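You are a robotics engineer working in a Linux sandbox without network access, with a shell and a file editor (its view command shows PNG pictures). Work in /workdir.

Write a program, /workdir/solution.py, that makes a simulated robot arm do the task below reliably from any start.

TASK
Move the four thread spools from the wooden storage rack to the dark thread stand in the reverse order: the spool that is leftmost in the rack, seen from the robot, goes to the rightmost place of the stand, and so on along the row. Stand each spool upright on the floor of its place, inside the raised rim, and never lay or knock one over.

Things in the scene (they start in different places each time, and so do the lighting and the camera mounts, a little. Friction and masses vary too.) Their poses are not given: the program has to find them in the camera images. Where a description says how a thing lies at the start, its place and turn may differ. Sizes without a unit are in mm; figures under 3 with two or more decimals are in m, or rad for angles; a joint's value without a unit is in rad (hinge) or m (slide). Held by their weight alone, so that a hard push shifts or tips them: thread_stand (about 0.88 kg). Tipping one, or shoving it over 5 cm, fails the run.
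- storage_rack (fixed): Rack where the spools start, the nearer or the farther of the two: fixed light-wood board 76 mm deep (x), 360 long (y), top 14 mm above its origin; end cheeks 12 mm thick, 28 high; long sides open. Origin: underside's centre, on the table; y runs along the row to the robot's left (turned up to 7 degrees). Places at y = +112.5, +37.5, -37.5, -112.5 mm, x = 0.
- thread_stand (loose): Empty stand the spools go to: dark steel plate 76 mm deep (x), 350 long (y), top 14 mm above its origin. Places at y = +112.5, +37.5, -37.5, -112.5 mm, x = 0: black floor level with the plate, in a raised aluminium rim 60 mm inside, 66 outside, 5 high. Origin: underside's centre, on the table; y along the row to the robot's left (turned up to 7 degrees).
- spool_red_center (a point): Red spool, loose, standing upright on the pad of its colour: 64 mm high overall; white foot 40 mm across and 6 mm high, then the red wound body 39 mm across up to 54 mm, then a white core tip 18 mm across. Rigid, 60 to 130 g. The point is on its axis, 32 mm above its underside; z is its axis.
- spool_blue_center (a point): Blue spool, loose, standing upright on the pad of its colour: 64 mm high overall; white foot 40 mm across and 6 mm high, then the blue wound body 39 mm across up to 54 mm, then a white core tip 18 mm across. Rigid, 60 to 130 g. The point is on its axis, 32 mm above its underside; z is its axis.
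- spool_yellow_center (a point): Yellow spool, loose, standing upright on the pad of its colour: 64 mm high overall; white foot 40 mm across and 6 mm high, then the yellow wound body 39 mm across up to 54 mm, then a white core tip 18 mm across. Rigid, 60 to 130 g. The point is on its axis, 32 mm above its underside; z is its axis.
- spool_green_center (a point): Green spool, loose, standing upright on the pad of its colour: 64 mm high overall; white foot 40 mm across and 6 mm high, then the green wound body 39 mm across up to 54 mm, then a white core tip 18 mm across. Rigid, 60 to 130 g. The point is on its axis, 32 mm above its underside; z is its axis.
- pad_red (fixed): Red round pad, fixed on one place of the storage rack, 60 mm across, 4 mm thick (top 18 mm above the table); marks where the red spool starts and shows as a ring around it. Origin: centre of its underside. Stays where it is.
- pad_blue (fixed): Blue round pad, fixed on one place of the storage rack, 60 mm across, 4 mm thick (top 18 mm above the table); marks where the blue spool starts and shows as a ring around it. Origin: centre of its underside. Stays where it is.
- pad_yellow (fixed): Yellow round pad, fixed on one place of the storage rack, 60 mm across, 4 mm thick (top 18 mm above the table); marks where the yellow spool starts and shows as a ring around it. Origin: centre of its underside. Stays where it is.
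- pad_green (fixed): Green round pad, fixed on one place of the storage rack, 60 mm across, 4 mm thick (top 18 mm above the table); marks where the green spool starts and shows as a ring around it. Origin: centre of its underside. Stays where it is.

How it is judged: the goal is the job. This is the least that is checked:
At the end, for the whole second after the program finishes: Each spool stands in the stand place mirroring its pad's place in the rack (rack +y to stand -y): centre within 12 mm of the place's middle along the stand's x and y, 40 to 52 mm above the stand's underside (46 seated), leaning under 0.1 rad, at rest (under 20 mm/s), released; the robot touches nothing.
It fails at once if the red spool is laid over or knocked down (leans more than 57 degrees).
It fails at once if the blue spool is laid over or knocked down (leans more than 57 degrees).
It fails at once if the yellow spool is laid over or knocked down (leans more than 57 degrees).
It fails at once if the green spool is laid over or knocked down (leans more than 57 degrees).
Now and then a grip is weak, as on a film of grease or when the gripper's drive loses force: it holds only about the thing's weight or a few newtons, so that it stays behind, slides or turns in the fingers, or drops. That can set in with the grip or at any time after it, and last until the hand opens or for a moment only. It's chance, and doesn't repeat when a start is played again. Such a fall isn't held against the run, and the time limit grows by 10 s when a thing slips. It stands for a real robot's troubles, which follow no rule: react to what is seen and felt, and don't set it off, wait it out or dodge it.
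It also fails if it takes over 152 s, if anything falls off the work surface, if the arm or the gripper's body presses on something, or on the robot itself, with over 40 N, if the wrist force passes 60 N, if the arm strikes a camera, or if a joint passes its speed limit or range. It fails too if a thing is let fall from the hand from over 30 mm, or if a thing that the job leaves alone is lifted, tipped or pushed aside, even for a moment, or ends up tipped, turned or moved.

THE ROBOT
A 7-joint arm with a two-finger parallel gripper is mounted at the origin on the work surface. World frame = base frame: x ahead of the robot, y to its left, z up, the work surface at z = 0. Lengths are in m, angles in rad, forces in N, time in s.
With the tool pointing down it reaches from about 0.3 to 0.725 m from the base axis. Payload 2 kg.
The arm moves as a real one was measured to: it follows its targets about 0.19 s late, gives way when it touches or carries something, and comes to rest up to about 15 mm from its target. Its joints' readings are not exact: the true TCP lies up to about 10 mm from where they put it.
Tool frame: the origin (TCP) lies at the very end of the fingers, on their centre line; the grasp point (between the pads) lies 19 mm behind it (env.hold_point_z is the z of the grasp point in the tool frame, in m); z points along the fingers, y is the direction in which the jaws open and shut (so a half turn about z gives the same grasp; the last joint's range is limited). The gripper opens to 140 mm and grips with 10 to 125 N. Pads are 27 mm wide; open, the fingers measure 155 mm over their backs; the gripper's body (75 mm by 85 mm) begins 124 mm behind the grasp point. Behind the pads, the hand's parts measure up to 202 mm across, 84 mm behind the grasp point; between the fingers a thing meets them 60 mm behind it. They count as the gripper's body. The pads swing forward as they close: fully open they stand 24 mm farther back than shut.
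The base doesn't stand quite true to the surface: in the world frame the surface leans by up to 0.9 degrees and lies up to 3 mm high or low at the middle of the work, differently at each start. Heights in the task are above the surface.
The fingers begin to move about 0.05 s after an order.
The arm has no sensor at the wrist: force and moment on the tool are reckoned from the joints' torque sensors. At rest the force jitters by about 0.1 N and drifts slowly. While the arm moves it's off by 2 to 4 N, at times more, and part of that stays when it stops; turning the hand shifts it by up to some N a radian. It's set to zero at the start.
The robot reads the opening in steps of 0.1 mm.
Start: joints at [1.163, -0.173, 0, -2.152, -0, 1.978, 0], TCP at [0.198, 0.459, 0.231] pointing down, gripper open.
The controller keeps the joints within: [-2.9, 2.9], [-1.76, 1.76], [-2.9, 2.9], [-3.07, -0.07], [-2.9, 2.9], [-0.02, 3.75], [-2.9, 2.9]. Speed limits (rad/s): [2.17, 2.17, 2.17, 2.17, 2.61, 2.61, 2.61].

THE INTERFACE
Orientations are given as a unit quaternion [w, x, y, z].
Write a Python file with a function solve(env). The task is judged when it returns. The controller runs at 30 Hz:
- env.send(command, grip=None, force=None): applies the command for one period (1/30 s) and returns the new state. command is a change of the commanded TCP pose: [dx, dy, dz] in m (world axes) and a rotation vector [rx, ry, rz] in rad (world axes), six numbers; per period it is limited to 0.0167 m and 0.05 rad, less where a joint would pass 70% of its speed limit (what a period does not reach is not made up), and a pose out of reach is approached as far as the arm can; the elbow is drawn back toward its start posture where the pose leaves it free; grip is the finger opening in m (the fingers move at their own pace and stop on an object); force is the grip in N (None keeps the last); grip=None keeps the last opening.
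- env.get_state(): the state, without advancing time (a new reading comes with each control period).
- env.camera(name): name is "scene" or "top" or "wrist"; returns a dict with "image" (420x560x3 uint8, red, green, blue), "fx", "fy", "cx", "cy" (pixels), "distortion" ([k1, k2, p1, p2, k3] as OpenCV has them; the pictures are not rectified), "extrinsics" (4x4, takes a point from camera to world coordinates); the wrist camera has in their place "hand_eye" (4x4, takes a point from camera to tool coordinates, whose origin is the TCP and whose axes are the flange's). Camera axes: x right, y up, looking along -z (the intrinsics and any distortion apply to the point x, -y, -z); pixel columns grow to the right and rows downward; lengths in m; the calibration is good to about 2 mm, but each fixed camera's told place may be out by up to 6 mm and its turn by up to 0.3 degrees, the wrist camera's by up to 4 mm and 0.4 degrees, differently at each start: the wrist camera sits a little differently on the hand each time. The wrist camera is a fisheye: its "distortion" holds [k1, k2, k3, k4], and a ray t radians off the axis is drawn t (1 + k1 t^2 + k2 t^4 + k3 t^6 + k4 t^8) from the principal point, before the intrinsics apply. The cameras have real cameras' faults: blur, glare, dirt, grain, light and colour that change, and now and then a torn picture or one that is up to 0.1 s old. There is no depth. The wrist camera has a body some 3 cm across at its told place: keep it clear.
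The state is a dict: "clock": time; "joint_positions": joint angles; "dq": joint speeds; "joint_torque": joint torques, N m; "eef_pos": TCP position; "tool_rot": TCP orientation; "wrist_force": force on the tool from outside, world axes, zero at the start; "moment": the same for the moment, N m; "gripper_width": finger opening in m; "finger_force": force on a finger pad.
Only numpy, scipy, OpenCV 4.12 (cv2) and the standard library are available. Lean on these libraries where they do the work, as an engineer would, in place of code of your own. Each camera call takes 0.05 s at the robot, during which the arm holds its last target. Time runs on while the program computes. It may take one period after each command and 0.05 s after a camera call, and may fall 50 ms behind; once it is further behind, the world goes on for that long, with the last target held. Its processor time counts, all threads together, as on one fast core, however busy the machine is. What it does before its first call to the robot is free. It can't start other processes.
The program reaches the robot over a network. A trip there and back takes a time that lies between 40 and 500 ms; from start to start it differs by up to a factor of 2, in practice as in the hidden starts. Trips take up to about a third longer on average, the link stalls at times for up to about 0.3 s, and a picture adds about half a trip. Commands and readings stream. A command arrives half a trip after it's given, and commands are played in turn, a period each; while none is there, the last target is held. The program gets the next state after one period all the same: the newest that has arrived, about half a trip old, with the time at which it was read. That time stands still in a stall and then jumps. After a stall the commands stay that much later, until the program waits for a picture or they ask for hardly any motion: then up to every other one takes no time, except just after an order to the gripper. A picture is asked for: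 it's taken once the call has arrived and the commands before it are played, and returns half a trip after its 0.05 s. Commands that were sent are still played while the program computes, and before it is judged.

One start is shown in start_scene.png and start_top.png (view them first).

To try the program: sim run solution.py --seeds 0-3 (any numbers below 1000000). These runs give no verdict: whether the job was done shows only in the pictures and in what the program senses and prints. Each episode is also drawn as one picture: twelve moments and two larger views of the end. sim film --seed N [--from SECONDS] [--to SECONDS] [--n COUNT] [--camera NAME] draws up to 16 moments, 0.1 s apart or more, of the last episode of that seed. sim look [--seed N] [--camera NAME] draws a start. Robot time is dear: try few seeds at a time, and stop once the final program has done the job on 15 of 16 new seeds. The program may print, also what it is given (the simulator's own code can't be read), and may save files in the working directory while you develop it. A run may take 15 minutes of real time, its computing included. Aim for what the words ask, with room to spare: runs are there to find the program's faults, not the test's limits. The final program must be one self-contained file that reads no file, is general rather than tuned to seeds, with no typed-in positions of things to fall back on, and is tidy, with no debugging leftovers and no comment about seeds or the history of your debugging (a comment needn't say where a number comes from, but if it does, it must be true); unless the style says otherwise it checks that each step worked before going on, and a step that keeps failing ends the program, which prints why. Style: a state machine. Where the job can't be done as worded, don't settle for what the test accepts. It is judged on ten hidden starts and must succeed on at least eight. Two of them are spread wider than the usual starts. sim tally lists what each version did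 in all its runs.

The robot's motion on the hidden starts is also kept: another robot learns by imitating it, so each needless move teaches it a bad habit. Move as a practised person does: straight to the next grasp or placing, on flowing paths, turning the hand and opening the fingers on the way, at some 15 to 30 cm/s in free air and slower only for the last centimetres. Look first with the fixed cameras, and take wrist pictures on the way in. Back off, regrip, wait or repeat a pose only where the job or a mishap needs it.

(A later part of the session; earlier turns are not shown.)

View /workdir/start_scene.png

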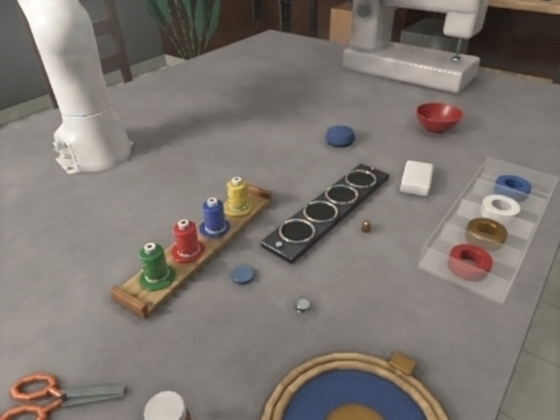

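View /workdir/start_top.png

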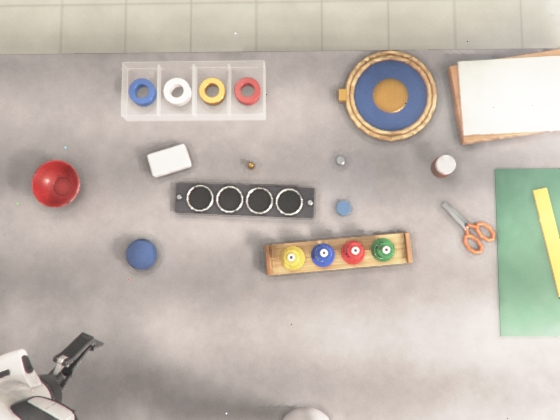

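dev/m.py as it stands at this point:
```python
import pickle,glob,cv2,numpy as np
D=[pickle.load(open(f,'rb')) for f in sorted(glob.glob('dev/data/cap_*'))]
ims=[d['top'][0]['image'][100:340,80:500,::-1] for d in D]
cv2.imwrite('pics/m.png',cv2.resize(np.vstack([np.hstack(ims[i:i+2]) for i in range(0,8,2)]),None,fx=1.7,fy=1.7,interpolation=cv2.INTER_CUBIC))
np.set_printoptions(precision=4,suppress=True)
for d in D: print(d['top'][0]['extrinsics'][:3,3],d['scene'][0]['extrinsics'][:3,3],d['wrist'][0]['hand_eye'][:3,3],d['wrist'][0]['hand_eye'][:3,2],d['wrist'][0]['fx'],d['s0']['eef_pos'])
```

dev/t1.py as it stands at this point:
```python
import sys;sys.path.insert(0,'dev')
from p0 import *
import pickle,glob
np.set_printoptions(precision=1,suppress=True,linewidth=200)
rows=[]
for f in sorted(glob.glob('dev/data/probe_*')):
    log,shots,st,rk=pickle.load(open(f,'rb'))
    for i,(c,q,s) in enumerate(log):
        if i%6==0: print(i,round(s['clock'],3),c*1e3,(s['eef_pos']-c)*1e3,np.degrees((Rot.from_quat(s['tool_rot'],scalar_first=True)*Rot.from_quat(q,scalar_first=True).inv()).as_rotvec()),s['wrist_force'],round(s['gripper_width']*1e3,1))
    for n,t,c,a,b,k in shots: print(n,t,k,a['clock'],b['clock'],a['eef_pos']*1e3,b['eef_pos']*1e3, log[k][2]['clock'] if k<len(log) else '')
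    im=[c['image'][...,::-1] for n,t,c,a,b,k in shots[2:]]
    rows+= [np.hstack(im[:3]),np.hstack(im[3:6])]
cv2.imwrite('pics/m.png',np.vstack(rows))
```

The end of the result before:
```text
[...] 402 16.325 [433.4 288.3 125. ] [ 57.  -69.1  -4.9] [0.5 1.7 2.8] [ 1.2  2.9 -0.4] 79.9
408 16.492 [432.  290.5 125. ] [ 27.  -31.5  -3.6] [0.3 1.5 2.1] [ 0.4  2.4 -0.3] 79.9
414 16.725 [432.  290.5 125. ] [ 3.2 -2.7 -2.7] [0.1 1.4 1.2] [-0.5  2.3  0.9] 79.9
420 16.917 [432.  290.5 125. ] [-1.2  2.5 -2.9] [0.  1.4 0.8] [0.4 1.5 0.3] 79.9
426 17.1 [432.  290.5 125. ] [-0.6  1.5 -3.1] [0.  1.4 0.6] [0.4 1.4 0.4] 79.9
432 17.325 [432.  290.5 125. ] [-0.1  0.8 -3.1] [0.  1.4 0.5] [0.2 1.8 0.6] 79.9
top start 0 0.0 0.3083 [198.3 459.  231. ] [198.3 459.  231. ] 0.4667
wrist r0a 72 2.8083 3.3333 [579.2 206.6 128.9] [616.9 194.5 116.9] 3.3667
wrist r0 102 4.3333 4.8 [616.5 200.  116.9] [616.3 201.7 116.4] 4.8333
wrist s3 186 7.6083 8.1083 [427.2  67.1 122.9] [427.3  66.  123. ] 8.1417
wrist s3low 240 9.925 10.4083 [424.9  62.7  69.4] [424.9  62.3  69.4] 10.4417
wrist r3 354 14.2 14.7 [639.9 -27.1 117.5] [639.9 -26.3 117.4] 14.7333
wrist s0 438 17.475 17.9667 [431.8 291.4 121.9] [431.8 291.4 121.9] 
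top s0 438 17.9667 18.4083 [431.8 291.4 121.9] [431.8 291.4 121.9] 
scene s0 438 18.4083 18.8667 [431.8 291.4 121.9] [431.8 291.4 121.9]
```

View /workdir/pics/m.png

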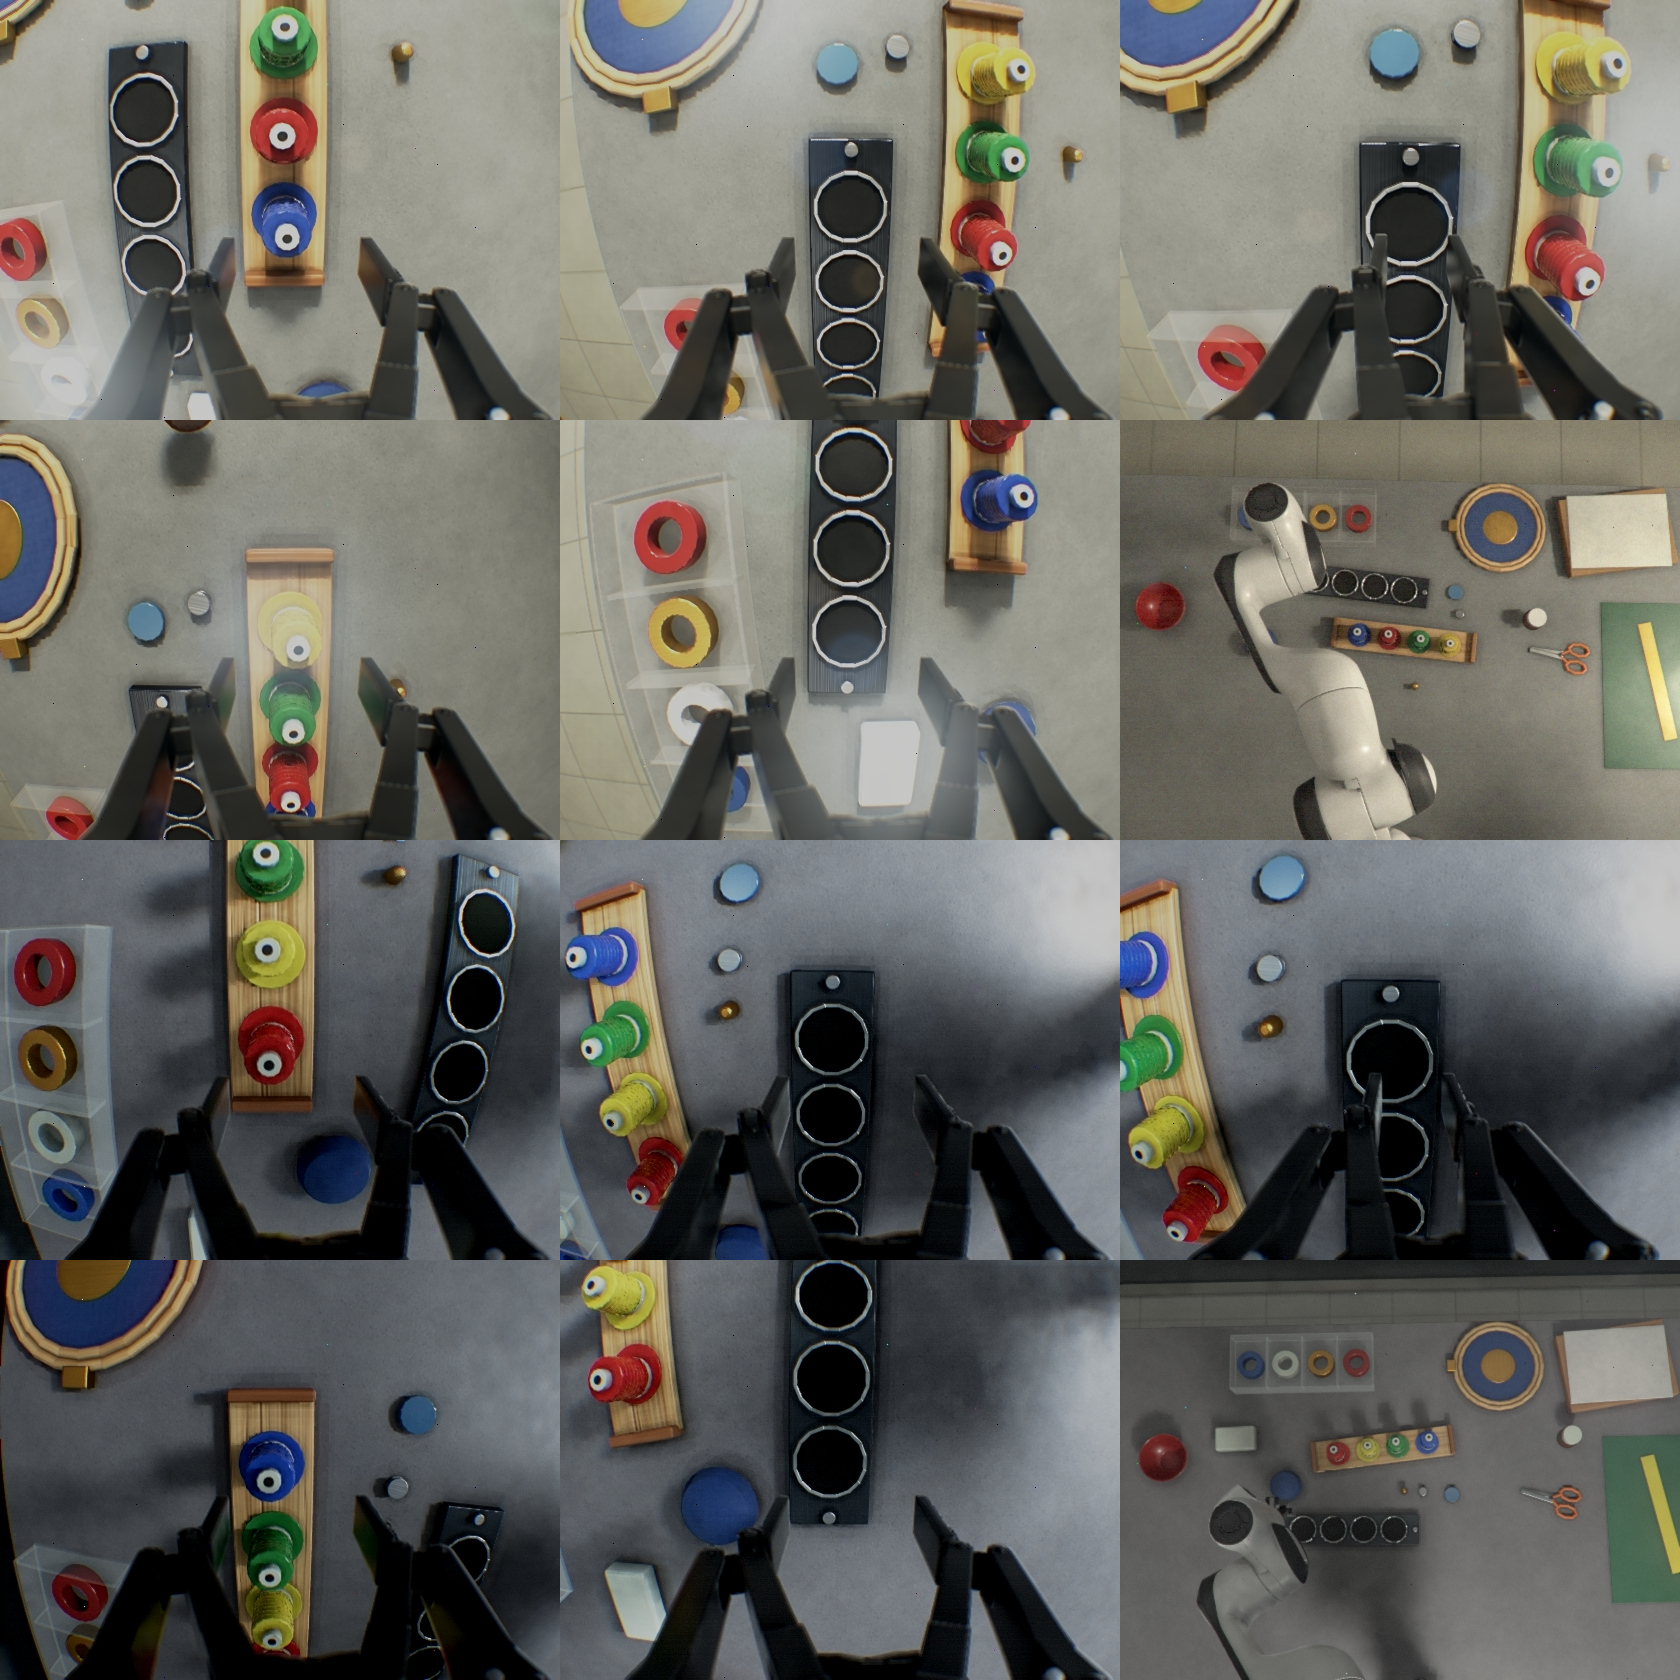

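```bash
cd /workdir; cat > solution.py <<'E'
"""Move four thread spools from the storage rack to the thread stand, in reverse order."""
from itertools import permutations

import cv2
import numpy as np
from scipy.optimize import least_squares
from scipy.spatial.transform import Rotation

cv2.setNumThreads(1)

# The things (m).
PLACES = np.array([0.1125, 0.0375, -0.0375, -0.1125])
BOARD_TOP, PAD_TOP, RIM_TOP = 0.014, 0.018, 0.019
RIM_RADIUS = 0.0315
SPOOL_HEIGHT, SPOOL_WIDTH, TIP_WIDTH = 0.064, 0.039, 0.018
HUES = {"red": (2, 18), "yellow": (50, 13), "green": (125, 38), "blue": (225, 22)}  # middle, half range (deg)
REACH_CENTRE, REACH_HALF = np.array([0.55, 0.0]), (0.30, 0.48)

# The motion.
PERIOD = 1 / 30
SPEED, TURN_SPEED, RAMP = 0.28, 0.9, 0.4
TRAVEL_HEIGHT = 0.120   # of the TCP: a held spool clears the standing ones
GRIP_HEIGHT = 0.017     # of the TCP above a spool's underside
OPENING, GRIP_FORCE = 0.072, 40.0
TOUCH_FORCE = 4.0
UP = np.array([0.0, 0.0, 1.0])


class Failure(Exception):
    """A step cannot be done."""


# ---------------------------------------------------------------- vision

def tool_rotation(state):
    return Rotation.from_quat(state["tool_rot"], scalar_first=True)


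class View:
    """A picture and the geometry that ties its pixels to the world."""

    def __init__(self, shot, state):
        self.image = shot["image"]
        self.state = state
        self.focal = np.array([shot["fx"], shot["fy"]])
        self.centre = np.array([shot["cx"], shot["cy"]])
        self.k = np.asarray(shot["distortion"], float)
        self.fisheye = "hand_eye" in shot
        if self.fisheye:
            tool = np.eye(4)
            tool[:3, :3], tool[:3, 3] = tool_rotation(state).as_matrix(), state["eef_pos"]
            pose = tool @ shot["hand_eye"]
        else:
            pose = np.asarray(shot["extrinsics"])
        self.axes, self.origin = pose[:3, :3] * [1, -1, -1], pose[:3, 3]

    def project(self, points):
        local = (points - self.origin) @ self.axes
        xy = local[..., :2] / np.maximum(local[..., 2:], 1e-3)
        r = np.hypot(xy[..., :1], xy[..., 1:]) + 1e-9
        if self.fisheye:
            t = np.arctan(r)
            gain = t * np.polyval([*self.k[::-1], 1], t * t) / r
        else:
            gain = np.polyval([self.k[4], self.k[1], self.k[0], 1], r * r)
        return xy * gain * self.focal + self.centre

    def sample(self, points):
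        """Colours (0..255) at a 2-D array of world points; black outside the picture."""
        pixels = self.project(points).astype(np.float32)
        return cv2.remap(self.image, pixels, None, cv2.INTER_LINEAR).astype(np.float32)

    def slide(self, points, z):
        """Points moved along their lines of sight to the height z."""
        rays = points - self.origin
        return self.origin + rays * (z - self.origin[2]) / rays[..., 2:]


class Plan:
    """A level patch of a view, redrawn to scale: rows run along x, columns along y."""

    def __init__(self, view, centre, half, step):
        self.step = step
        x, y = (step * np.arange(-round(h / step), round(h / step) + 1) for h in half)
        self.points = centre + np.stack(np.broadcast_arrays(x[:, None], y, 0.0), -1)
        self.image = view.sample(self.points)

    def radii(self, reach):
        n = round(reach / self.step)
        return np.hypot(*np.mgrid[-n:n + 1, -n:n + 1]) * self.step

    def ring_mean(self, values, inner, outer):
        r = self.radii(outer)
        kernel = ((r >= inner) & (r <= outer)).astype(np.float32)
        return cv2.filter2D(values, -1, kernel / kernel.sum())

    def peak(self, score):
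        """The best score and where it lies, to a fraction of a cell."""
        _, best, _, (j, i) = cv2.minMaxLoc(score)
        near = np.s_[max(i - 2, 0):i + 3, max(j - 2, 0):j + 3]
        weight = np.maximum(score[near] - best + 0.2 * abs(best), 0) + 1e-9
        return best, np.tensordot(weight, self.points[near], 2) / weight.sum()

    def best_row(self, score, yaws):
        """The row of four places with the highest mean score."""
        found = []
        for yaw in yaws:
            shifts = Row(np.zeros(3), yaw).places / self.step
            total = sum(cv2.warpAffine(score, np.float32([[1, 0, -dy], [0, 1, -dx]]), score.shape[::-1])
                        for dx, dy, _ in shifts)
            found.append((*self.peak(total / len(PLACES)), yaw))
        best, centre, yaw = max(found, key=lambda f: f[0])
        return best, Row(centre, yaw)


class Row:
    """The four places of the rack or the stand, from left to right."""

    def __init__(self, centre, yaw):
        self.centre, self.yaw = np.array(centre), yaw
        self.along = np.array([-np.sin(yaw), np.cos(yaw), 0.0])
        self.places = self.centre + PLACES[:, None] * self.along


def colour_mask(image, colour, saturation=0.28):
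    hsv = cv2.cvtColor(image / 255, cv2.COLOR_RGB2HSV)
    middle, half = HUES[colour]
    return ((abs((hsv[..., 0] - middle + 180) % 360 - 180) < half) & (hsv[..., 1] > saturation)).astype(np.float32)


def log_grey(image):
    return np.log(image.mean(-1) + 20)


def rim_score(plan):
    """High at the middle of a thin bright ring of a rim's size."""
    grey = log_grey(plan.image)
    ring = plan.ring_mean(grey, 0.030, 0.033)
    return ring - np.maximum(plan.ring_mean(grey, 0.023, 0.027), plan.ring_mean(grey, 0.0355, 0.038))


def find_rack(view):
    """The rack's row and the colours along it, or None."""
    plan = Plan(view, np.r_[REACH_CENTRE, PAD_TOP + 0.012], REACH_HALF, 0.003)
    masks = {c: colour_mask(plan.image, c) for c in HUES}
    discs = {c: plan.ring_mean(m, 0, 0.028) - plan.ring_mean(m, 0.036, 0.046) for c, m in masks.items()}
    score, row = plan.best_row(np.max(list(discs.values()), 0), np.radians(np.arange(-16, 17, 2)))
    cells = [tuple(c) for c in np.rint((row.places - plan.points[0, 0])[:, :2] / plan.step).astype(int)]
    if score < 0.35:
        return None
    colours = max(permutations(HUES), key=lambda order: sum(discs[c][cell] for c, cell in zip(order, cells)))
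    return Row(np.r_[row.centre[:2], PAD_TOP], row.yaw), colours


def find_stand(view):
    """The row of the stand's rims in the overhead picture, or None."""
    plan = Plan(view, np.r_[REACH_CENTRE, RIM_TOP], REACH_HALF, 0.0025)
    score, row = plan.best_row(rim_score(plan), np.radians(np.arange(-16, 17, 2)))
    return fit_rims(view, row, 0.0005)[0] if score > 0.1 else None


def fit_rims(view, row, height_doubt):
    """Fit the row to the bright crests of its rims; also gives the share of each rim that was seen."""
    angles = np.linspace(0, 2 * np.pi, 48, endpoint=False)
    spokes = np.tile(np.c_[np.cos(angles), np.sin(angles), 0 * angles], (len(PLACES), 1))
    owner = np.repeat(np.arange(len(PLACES)), len(angles))
    radii = RIM_RADIUS + 0.0005 * np.arange(-18, 19)
    prior = row
    for _ in range(2):
        points = row.places[owner, None] + radii[:, None] * spokes[:, None]
        grey = cv2.GaussianBlur(log_grey(view.sample(points)), (7, 1), 1.5)
        crest = grey[:, 8:-8] - np.maximum(grey[:, :-16], grey[:, 16:])
        weight = np.maximum(crest - 0.5 * crest.max(1, keepdims=True), 0) + 1e-9
        seen = crest.max(1) > 0.12
        crests = ((points[:, 8:-8] * weight[..., None]).sum(1) / weight.sum(1, keepdims=True))[seen]

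        def misses(x):
            spread = view.slide(crests, x[2]) - Row(x[:3], x[3]).places[owner[seen]]
            return np.r_[(np.linalg.norm(spread, axis=1) - RIM_RADIUS) / 0.0008,
                         (x[2] - prior.centre[2]) / height_doubt, (x[3] - prior.yaw) / 0.01]

        def tolerant(squares):
            """Cauchy loss on the crests, plain squares on the two priors."""
            loss = np.array([np.log1p(squares), 1 / (1 + squares), -1 / (1 + squares) ** 2])
            loss[:, -2:] = [squares[-2:], [1, 1], [0, 0]]
            return loss

        fit = least_squares(misses, np.r_[row.centre, row.yaw], loss=tolerant, x_scale=0.01, max_nfev=15)
        row = Row(fit.x[:3], fit.x[3])
    good = owner[seen][abs(fit.fun[:-2]) < 1.5]
    return row, np.bincount(good, minlength=len(PLACES)) / len(angles)


def refind_stand(view, row):
    """The stand's row in a wrist picture, near where it is expected."""
    plan = Plan(view, row.centre, (0.10, 0.19), 0.0015)
    score = np.maximum(rim_score(plan), 0)
    return fit_rims(view, plan.best_row(score, [row.yaw])[1], 0.003)


def find_tip(view, near, reach):
    """The white core tip with its dark bore, at the height of `near`: (likeness, middle)."""
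    plan = Plan(view, near, (reach + 0.013,) * 2, 0.001 if reach > 0.03 else 0.0005)
    r = plan.radii(0.013)
    blur = 0.7 * np.linalg.norm(near - view.origin) / view.focal[0] / plan.step
    ring = cv2.GaussianBlur(((r > 0.0035) & (r < TIP_WIDTH / 2)).astype(np.float32), (0, 0), blur)
    likeness = cv2.matchTemplate(plan.image.min(-1), ring, cv2.TM_CCOEFF_NORMED)
    return plan.peak(np.pad(likeness, len(r) // 2))


# ---------------------------------------------------------------- motion

def hand_down(yaw):
    """Fingers down, jaws across a row that is turned by yaw."""
    return Rotation.from_euler("xz", [np.pi, yaw + np.pi / 2])


class Stroke:
    """A displacement with soft ends. Strokes that overlap in time add up to a rounded path."""

    def __init__(self, shift, start=0.0, speed=SPEED, least=0.0):
        self.shift, self.start = np.asarray(shift, float), start
        length = np.linalg.norm(shift)
        self.ramp = RAMP * min(1.0, max(np.sqrt(length / (speed * RAMP)), 0.3))
        self.time = max(length / speed + self.ramp, 2 * self.ramp, least)
        self.end = start + self.time

    def at(self, t):
        def ramped(u):
            v = np.clip(u, 0, self.ramp)
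            return (v - self.ramp / np.pi * np.sin(np.pi * v / self.ramp)) / 2 + max(u - self.ramp, 0)
        u, cruise = np.clip(t - self.start, 0, self.time), self.time - self.ramp
        return self.shift * (ramped(u) - ramped(u - cruise)) / cruise

    def when(self, distance):
        """The time by which it has covered the distance."""
        times = np.arange(self.start, self.end, PERIOD)
        return next((t for t in times if np.linalg.norm(self.at(t)) >= distance), self.end)


class Arm:
    """Streams commands and keeps track of the commanded pose."""

    def __init__(self, env):
        self.env = env
        self.state = env.get_state()
        self.target, self.rotation = self.position.copy(), tool_rotation(self.state)
        self.velocity = np.zeros(3)
        self.trip = 0.25

    @property
    def position(self):
        return np.asarray(self.state["eef_pos"])

    @property
    def width(self):
        return self.state["gripper_width"]

    def step(self, shift=(0, 0, 0), turn=(0, 0, 0), grip=None):
        self.state = self.env.send(np.r_[shift, turn], grip=grip, force=GRIP_FORCE)
        self.target = self.target + shift
        self.rotation = Rotation.from_rotvec(turn) * self.rotation
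        self.velocity = np.asarray(shift) / PERIOD

    def wait(self, done, limit):
        for _ in range(round(limit / PERIOD)):
            if done():
                return True
            self.step()
        return done()

    def play(self, strokes, turn=None, grip=None, alarm=None):
        """Follow the sum of the strokes. If the alarm goes off, brake and return False."""
        turn = turn or Stroke(np.zeros(3))
        for t in np.arange(0, max(s.end for s in [*strokes, turn]), PERIOD):
            self.step(sum(s.at(t + PERIOD) - s.at(t) for s in strokes), turn.at(t + PERIOD) - turn.at(t), grip)
            grip = None
            if alarm and alarm():
                for shift in np.linspace(self.velocity * PERIOD, np.zeros(3), 7)[1:]:
                    self.step(shift)
                return False
        return True

    def travel(self, goal, rotation, clear, grip=None, alarm=None):
        """Go to the goal, setting off sideways only once the TCP has risen to the height `clear`."""
        shift = goal - self.target
        rise = Stroke(shift * UP, speed=0.2)
        start = rise.when(clear - self.target[2]) if self.target[2] < clear else 0.0
        turn = Stroke((rotation * self.rotation.inv()).as_rotvec(), start, TURN_SPEED)
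        across = Stroke(shift * (1 - UP), start, least=turn.time)
        if shift[2] < 0:
            rise = Stroke(shift * UP, least=across.time)
        turn = Stroke(turn.shift, start, TURN_SPEED, across.time)
        return self.play([rise, across], turn, grip, alarm)

    def look(self, camera):
        before = self.env.get_state()["clock"]
        shot = self.env.camera(camera)
        self.state = self.env.get_state()
        self.trip += 0.4 * (np.clip((self.state["clock"] - before - 0.05) / 1.5, 0.04, 0.7) - self.trip)
        return View(shot, self.state)

    def look_from_hand(self):
        """A wrist picture, timed so that the lagging arm has just come to rest."""
        self.wait(lambda: False, 0.3)
        return self.look("wrist")

    def descend(self, goal, overtravel=0.0):
        """Line up over the goal and come down on it, slowly at the end.

        With overtravel, go on by up to that much until something is touched; returns whether it was.
        """
        sag = self.position - self.target
        shift = goal - self.target - sag * [0.5, 0.5, 1]
        side = Stroke(shift * (1 - UP), speed=0.1)
        fast = Stroke((shift[2] + 0.012) * UP, max(side.end - 0.45, 0), 0.16)
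        slow = Stroke(-(0.012 + (0.002 if overtravel else 0)) * UP, fast.end - 0.3, 0.035, 0.6)
        lag = 0.25 + self.trip
        floor, forces = self.target[2] + shift[2] - overtravel, []
        for t in np.arange(0, slow.end + lag + 2.0, PERIOD):
            move = sum(s.at(t + PERIOD) - s.at(t) for s in (side, fast, slow))
            error = goal - self.position
            if t > side.end + lag:
                move[:2] += np.clip(error[:2] * 0.6 / lag, -0.01, 0.01) * PERIOD
            forces.append(self.state["wrist_force"][2])
            push = np.mean(forces[-2:]) - np.median(forces[:round(fast.end / PERIOD)])
            if push > (TOUCH_FORCE if error[2] > -0.02 else 2 * TOUCH_FORCE):
                return True
            if t > slow.end and not overtravel and error[2] > -0.005 and np.linalg.norm(error[:2]) < 0.005:
                return False
            if t > slow.end + lag / 2 and overtravel:
                if self.position[2] < goal[2] - overtravel or self.target[2] < floor - 0.008:
                    return False
                move[2] -= 0.012 * PERIOD
            self.step(move)
        return False


# ---------------------------------------------------------------- the job

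class Spool:
    def __init__(self, colour, tip, place):
        self.colour, self.tip, self.place = colour, tip, place


class Job:
    """The state machine: each state is a method that returns the next one."""

    def __init__(self, env):
        self.arm = Arm(env)
        self.jaw_bias = 0.0
        self.shift = np.zeros(3)

    def run(self):
        state = self.survey
        try:
            while state:
                state = state()
        except Failure as why:
            print("Stopped:", why)

    def survey(self):
        view = self.arm.look("top")
        self.rack, colours = find_rack(view)
        self.stand = find_stand(view)
        tips = [find_tip(view, p + SPOOL_HEIGHT * UP, 0.015) for p in self.rack.places]
        print(colours, [t[0] for t in tips], self.rack.centre, self.stand.centre)
        spools = [Spool(c, t[1], len(PLACES) - 1 - i) for i, (c, t) in enumerate(zip(colours, tips))]

        def empty_travel(order):
            starts = [self.arm.position] + [self.stand.places[s.place] for s in order]
            return sum(np.linalg.norm((s.tip - p)[:2]) for s, p in zip(order, starts))

        self.todo = list(min(permutations(spools), key=empty_travel))
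        return self.approach

    def approach(self):
        arm, spool = self.arm, self.todo[0]
        arm.travel(np.r_[(spool.tip + self.shift)[:2], TRAVEL_HEIGHT + self.shift[2]], hand_down(self.rack.yaw), 0.09 + self.shift[2], OPENING)
        view = arm.look_from_hand()
        like, tip = find_tip(view, spool.tip + self.shift, 0.028)
        seen = [(s, *find_tip(view, s.tip + tip - spool.tip, 0.01)) for s in self.todo]
        seen = [(s.tip, t) for s, l, t in seen if l > 0.6]
        known, found = map(np.array, zip(*seen))
        fit = least_squares(lambda d: np.r_[(view.slide(found, known[0, 2] + d[2]) - known - d)[:, :2].ravel() / 0.001, (d[2] - self.shift[2]) / 0.005], self.shift)
        self.shift = fit.x
        self.tip = view.slide(tip, spool.tip[2] + self.shift[2])
        print("pick", spool.colour, round(like, 2), len(seen), self.shift * 1e3)
        return self.grasp

    def grasp(self):
        arm = self.arm
        goal = self.tip - (SPOOL_HEIGHT - GRIP_HEIGHT) * UP - arm.rotation.apply([0, self.jaw_bias, 0])
        arm.descend(goal)
        widths = []
        arm.step(grip=0.0)
        arm.wait(lambda: widths.append(arm.width) or (len(widths) > 3 and widths[-4] - widths[-1] < 0.0005 and arm.width < OPENING - 0.01), 2.5)
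        self.in_hand = tool_rotation(arm.state).inv().apply(self.tip - arm.position)
        print(" grasp", (arm.position - goal) * 1e3, arm.width, arm.state["finger_force"], self.in_hand * 1e3)
        return self.carry

    def carry(self):
        arm, spool = self.arm, self.todo[0]
        place = self.stand.places[spool.place]
        if not arm.travel(np.r_[place[:2], TRAVEL_HEIGHT + self.shift[2]], hand_down(self.stand.yaw), 0.09 + self.shift[2], alarm=lambda: arm.width < 0.033):
            arm.wait(lambda: False, 1)
            arm.look("wrist"); arm.look("scene"); arm.look("top")
            raise Failure("lost")
        return self.place

    def place(self):
        arm, spool = self.arm, self.todo[0]
        view = arm.look_from_hand()
        old = self.stand
        self.stand, shares = refind_stand(view, self.stand)
        tool = tool_rotation(view.state)
        like, tip = find_tip(view, arm.position + tool.apply(self.in_hand), 0.015)
        held = tool.inv().apply(tip - arm.position)
        self.jaw_bias = held[1]
        goal = self.stand.places[spool.place] + (BOARD_TOP - RIM_TOP) * UP - tool.apply(held + SPOOL_HEIGHT * UP)
        print(" place", spool.place, shares, (self.stand.centre - old.centre) * 1e3, round(like, 2), held * 1e3)
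        touched = arm.descend(goal, 0.008)
        print(" down", touched, (arm.position - goal) * 1e3, arm.state["clock"])
        arm.step(grip=OPENING)
        arm.wait(lambda: arm.width > SPOOL_WIDTH + 0.006, 2)
        self.todo.pop(0)
        return self.approach if self.todo else self.inspect

    def inspect(self):
        arm = self.arm
        arm.travel(np.r_[self.stand.centre[:2], 0.15], arm.rotation, 0.09)
        view = arm.look_from_hand()
        self.stand, shares = refind_stand(view, self.stand)
        for p in self.stand.places:
            like, tip = find_tip(view, p + (BOARD_TOP - RIM_TOP + SPOOL_HEIGHT) * UP, 0.02)
            print("final", round(like, 2), (tip - p)[:2] * 1e3, shares)


def solve(env):
    Job(env).run()
E
cat > dev/tail.py <<'E'

import pickle as _p
np.set_printoptions(precision=2,suppress=True,linewidth=200)
class _Env:
    def __init__(s,e): s.e=e; s.log=[]; s.shots=[]; s.hold_point_z=e.hold_point_z
    def send(s,c,grip=None,force=None):
        st=s.e.send(c,grip=grip,force=force); s.log.append((np.array(c),grip,st)); return st
    def get_state(s): return s.e.get_state()
    def camera(s,n):
        a=s.e.get_state(); c=s.e.camera(n); s.shots.append((n,c,a,s.e.get_state(),len(s.log))); return c
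_solve=solve
def solve(env):
    import time
    e=_Env(env); name='/workdir/dev/data/run_%d.pkl'%(time.time_ns()//1000%10**11); print(name)
    try: _solve(e)
    finally: _p.dump((e.log,e.shots),open(name,'wb'))
E
cat > dev/go.sh <<'E'
cd /workdir; cat solution.py dev/tail.py $2 > dev/logged.py; sim run dev/logged.py --seeds $1
E
cat > dev/t2.py <<'E'
import sys;sys.path.insert(0,'.')
from solution import *
import pickle,glob,time
np.set_printoptions(precision=2,suppress=True,linewidth=200)
for f in sorted(glob.glob('dev/data/cap_*')):
    d=pickle.load(open(f,'rb'))
    for sh in d['top']:
        v=View(sh,None);t=time.time(); r,c=find_rack(v); s=find_stand(v); T=[find_tip(v,p+.064*UP,.015) for p in r.places]
        print(c,s.centre*1e3,round(s.yaw,3),np.array([x[0] for x in T]),np.array([(x[1]-p)[:2] for x,p in zip(T,r.places)]).ravel()*1e3,round(time.time()-t,2))
for f in sorted(glob.glob('dev/data/probe_*')):
    log,shots,st,rk=pickle.load(open(f,'rb')); v=View(shots[0][2],None); r,c=find_rack(v); s=find_stand(v)
    for n,t,c,a,b,k in shots[1:7]:
        v=View(c,b);t0=time.time(); s2,sh=refind_stand(v,s); t0=time.time()-t0
        T=[find_tip(v,p+.064*UP,.028) for p in r.places]
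        print(t,(s2.centre-s.centre)*1e3,round(s2.yaw-s.yaw,3),sh,round(t0,3),np.array([x[0] for x in T]),np.array([(x[1]-p)[:2] for x,p in zip(T,r.places)]).ravel()*1e3)
E
python3 dev/t2.py
```

```text
('blue', 'red', 'green', 'yellow') [696.61 137.07  19.81] -0.112 [0.96 0.98 0.97 0.95] [ 0.94  0.49  4.5   0.55  2.44 -2.05 -0.53  1.52] 0.4
('blue', 'red', 'green', 'yellow') [696.59 137.06  19.81] -0.112 [0.96 0.98 0.97 0.95] [ 0.95  0.52  4.5   0.97  2.45 -2.03 -0.53  1.53] 0.34
('blue', 'green', 'red', 'yellow') [418.62 -92.54  19.02] -0.082 [0.97 0.96 0.98 0.94] [ 2.53  2.   -0.49  0.54 -0.55 -1.97 -1.06 -3.95] 0.3
('blue', 'green', 'red', 'yellow') [418.63 -92.54  19.02] -0.082 [0.97 0.96 0.98 0.94] [ 2.53  2.   -0.49  0.53 -0.55 -1.97 -1.04 -3.96] 0.29
('red', 'yellow', 'green', 'blue') [429.88 176.89  19.34] -0.021 [0.99 0.94 0.96 0.96] [ 1.99  3.04  2.55 -3.54  2.52  3.04  2.55 -1.48] 0.3
('red', 'yellow', 'green', 'blue') [429.89 176.88  19.33] -0.021 [0.99 0.95 0.96 0.96] [ 2.    3.04  2.56 -3.55  2.53  3.04  2.94 -1.49] 0.34
('yellow', 'red', 'blue', 'green') [576.66 189.1   19.81] 0.049 [0.95 0.98 0.98 0.97] [ 3.52 -1.04  2.5   0.98  4.45  3.03 -1.05 -1.95] 0.34
('yellow', 'red', 'blue', 'green') [576.69 189.1   19.82] 0.05 [0.95 0.98 0.98 0.97] [ 3.52 -1.03  2.5   1.    4.45  3.05 -1.05 -1.55] 0.34
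('green', 'yellow', 'red', 'blue') [455.79 -23.09  18.87] 0.025 [0.97 0.96 0.98 0.96] [ 0.54  0.03  3.49  2.49  0.49 -4.45 -1.52  0.53] 0.3
('green', 'yellow', 'red', 'blue') [455.81 -23.09  18.89] 0.025 [0.97 0.96 0.98 0.96] [ 0.95  0.04  3.51  2.51  0.51 -4.04 -1.51  0.54] 0.31
('yellow', 'green', 'red', 'blue') [454.89 164.93  18.9 ] -0.114 [0.96 0.98 0.98 0.98] [ 1.53 -5.04 -1.48 -2.03  4.55 -4.45  1.02  3.04] 0.28
('yellow', 'green', 'red', 'blue') [454.89 164.94  18.91] -0.114 [0.96 0.98 0.98 0.98] [ 1.51 -5.02 -1.5  -2.01  4.53 -4.04  1.    3.06] 0.28
('red', 'blue', 'green', 'yellow') [664.3   51.57  19.31] -0.04 [0.98 0.97 0.97 0.94] [-1.5   0.01 -1.54  2.97  1.52  0.01  2.98 -1.98] 0.41
('red', 'blue', 'green', 'yellow') [664.3   51.57  19.31] -0.04 [0.97 0.97 0.97 0.94] [-1.52  0.   -1.56  2.97  1.51 -0.01  2.99 -1.97] 0.3
('red', 'green', 'blue', 'yellow') [496.48 -18.7   18.94] 0.078 [0.98 0.96 0.96 0.94] [ 1.5  -4.04  2.5  -3.05  0.99  2.55  1.49 -2.96] 0.29
('red', 'green', 'blue', 'yellow') [496.48 -18.71  18.94] 0.078 [0.98 0.96 0.96 0.94] [ 1.49 -4.44  2.48 -3.45  0.98  2.53  1.49 -2.98] 0.3
r0a [2.81 0.18 5.92] -0.011 [0.27 0.71 1.   1.  ] 0.053 [0.88 0.97 0.86 0.  ] [  3.5    2.96   6.95   2.4    4.54  -1.04 -40.5  -40.5 ]
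r0 [-10.32 -74.71   7.26] -0.014 [0.88 1.   1.   0.  ] 0.045 [0.87 0.97 0.93 0.  ] [  0.39   3.01   3.08   2.43   0.39  -1.07 -40.5  -40.5 ]
s3 [ 0.81 -1.53  7.32] -0.007 [0.48 1.   1.   1.  ] 0.045 [0.54 0.76 0.83 0.79] [ 11.   -19.99   3.01   3.42   0.46  -0.45  -2.52   3.53]
s3low [ 0.3  -1.77  6.18] -0.003 [0.   0.46 0.69 0.94] 0.042 [0.29 0.65 0.67 0.69] [-11.51 -25.     2.12   3.43  -0.51  -0.65  -3.46   2.88]
r3 [ -7.99 -78.53   5.11] -0.005 [0.48 0.52 0.19 0.  ] 0.048 [0.35 0.72 0.79 0.84] [-16.99 -27.01   4.96   1.97   2.03  -2.05  -1.5    1.36]
s0 [ 8.58 73.81  8.37] -0.008 [0. 1. 1. 1.] 0.044 [0.84 0.36 0.   0.  ] [ -2.99   1.1  -17.    19.55 -40.5  -40.5  -40.5  -40.5 ]
r0a [20.06 -5.3   5.07] -0.0 [0.38 1.   1.   1.  ] 0.057 [0.93 0.93 0.94 0.  ] [ 20.89  -1.42  22.05  -9.41  22.51  -3.91 -40.5  -40.5 ]
r0 [16.62 -7.1   5.24] -0.007 [0.48 1.   1.   1.  ] 0.065 [0.94 0.93 0.94 0.  ] [ 17.55  -3.42  18.45 -11.5   18.46  -6.49 -40.5  -40.5 ]
s3 [16.58 -9.12  5.76] -0.009 [0.46 1.   1.   1.  ] 0.061 [0.71 0.66 0.75 0.71] [ 22.53  -1.49  23.   -10.57  23.41  -5.56  23.02 -12.96]
s3low [ 13.76 -83.4    5.74] -0.006 [0.46 0.62 0.92 0.  ] 0.061 [0.57 0.62 0.57 0.55] [ 23.48   0.9   24.02  -8.97 -13.51  11.49 -18.51  22.52]
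r3 [ 14.55 -83.62   3.94] -0.015 [0.4  0.33 0.54 0.02] 0.066 [0.   0.77 0.89 0.93] [-40.5  -40.5   18.49  -9.48  18.46  -3.93  18.09 -10.58]
s0 [18.13 68.4   6.22] -0.009 [0. 1. 1. 1.] 0.061 [0.75 0.66 0.   0.  ] [ 21.43  -5.    21.97 -13.58 -40.5  -40.5  -40.5  -40.5 ]
```

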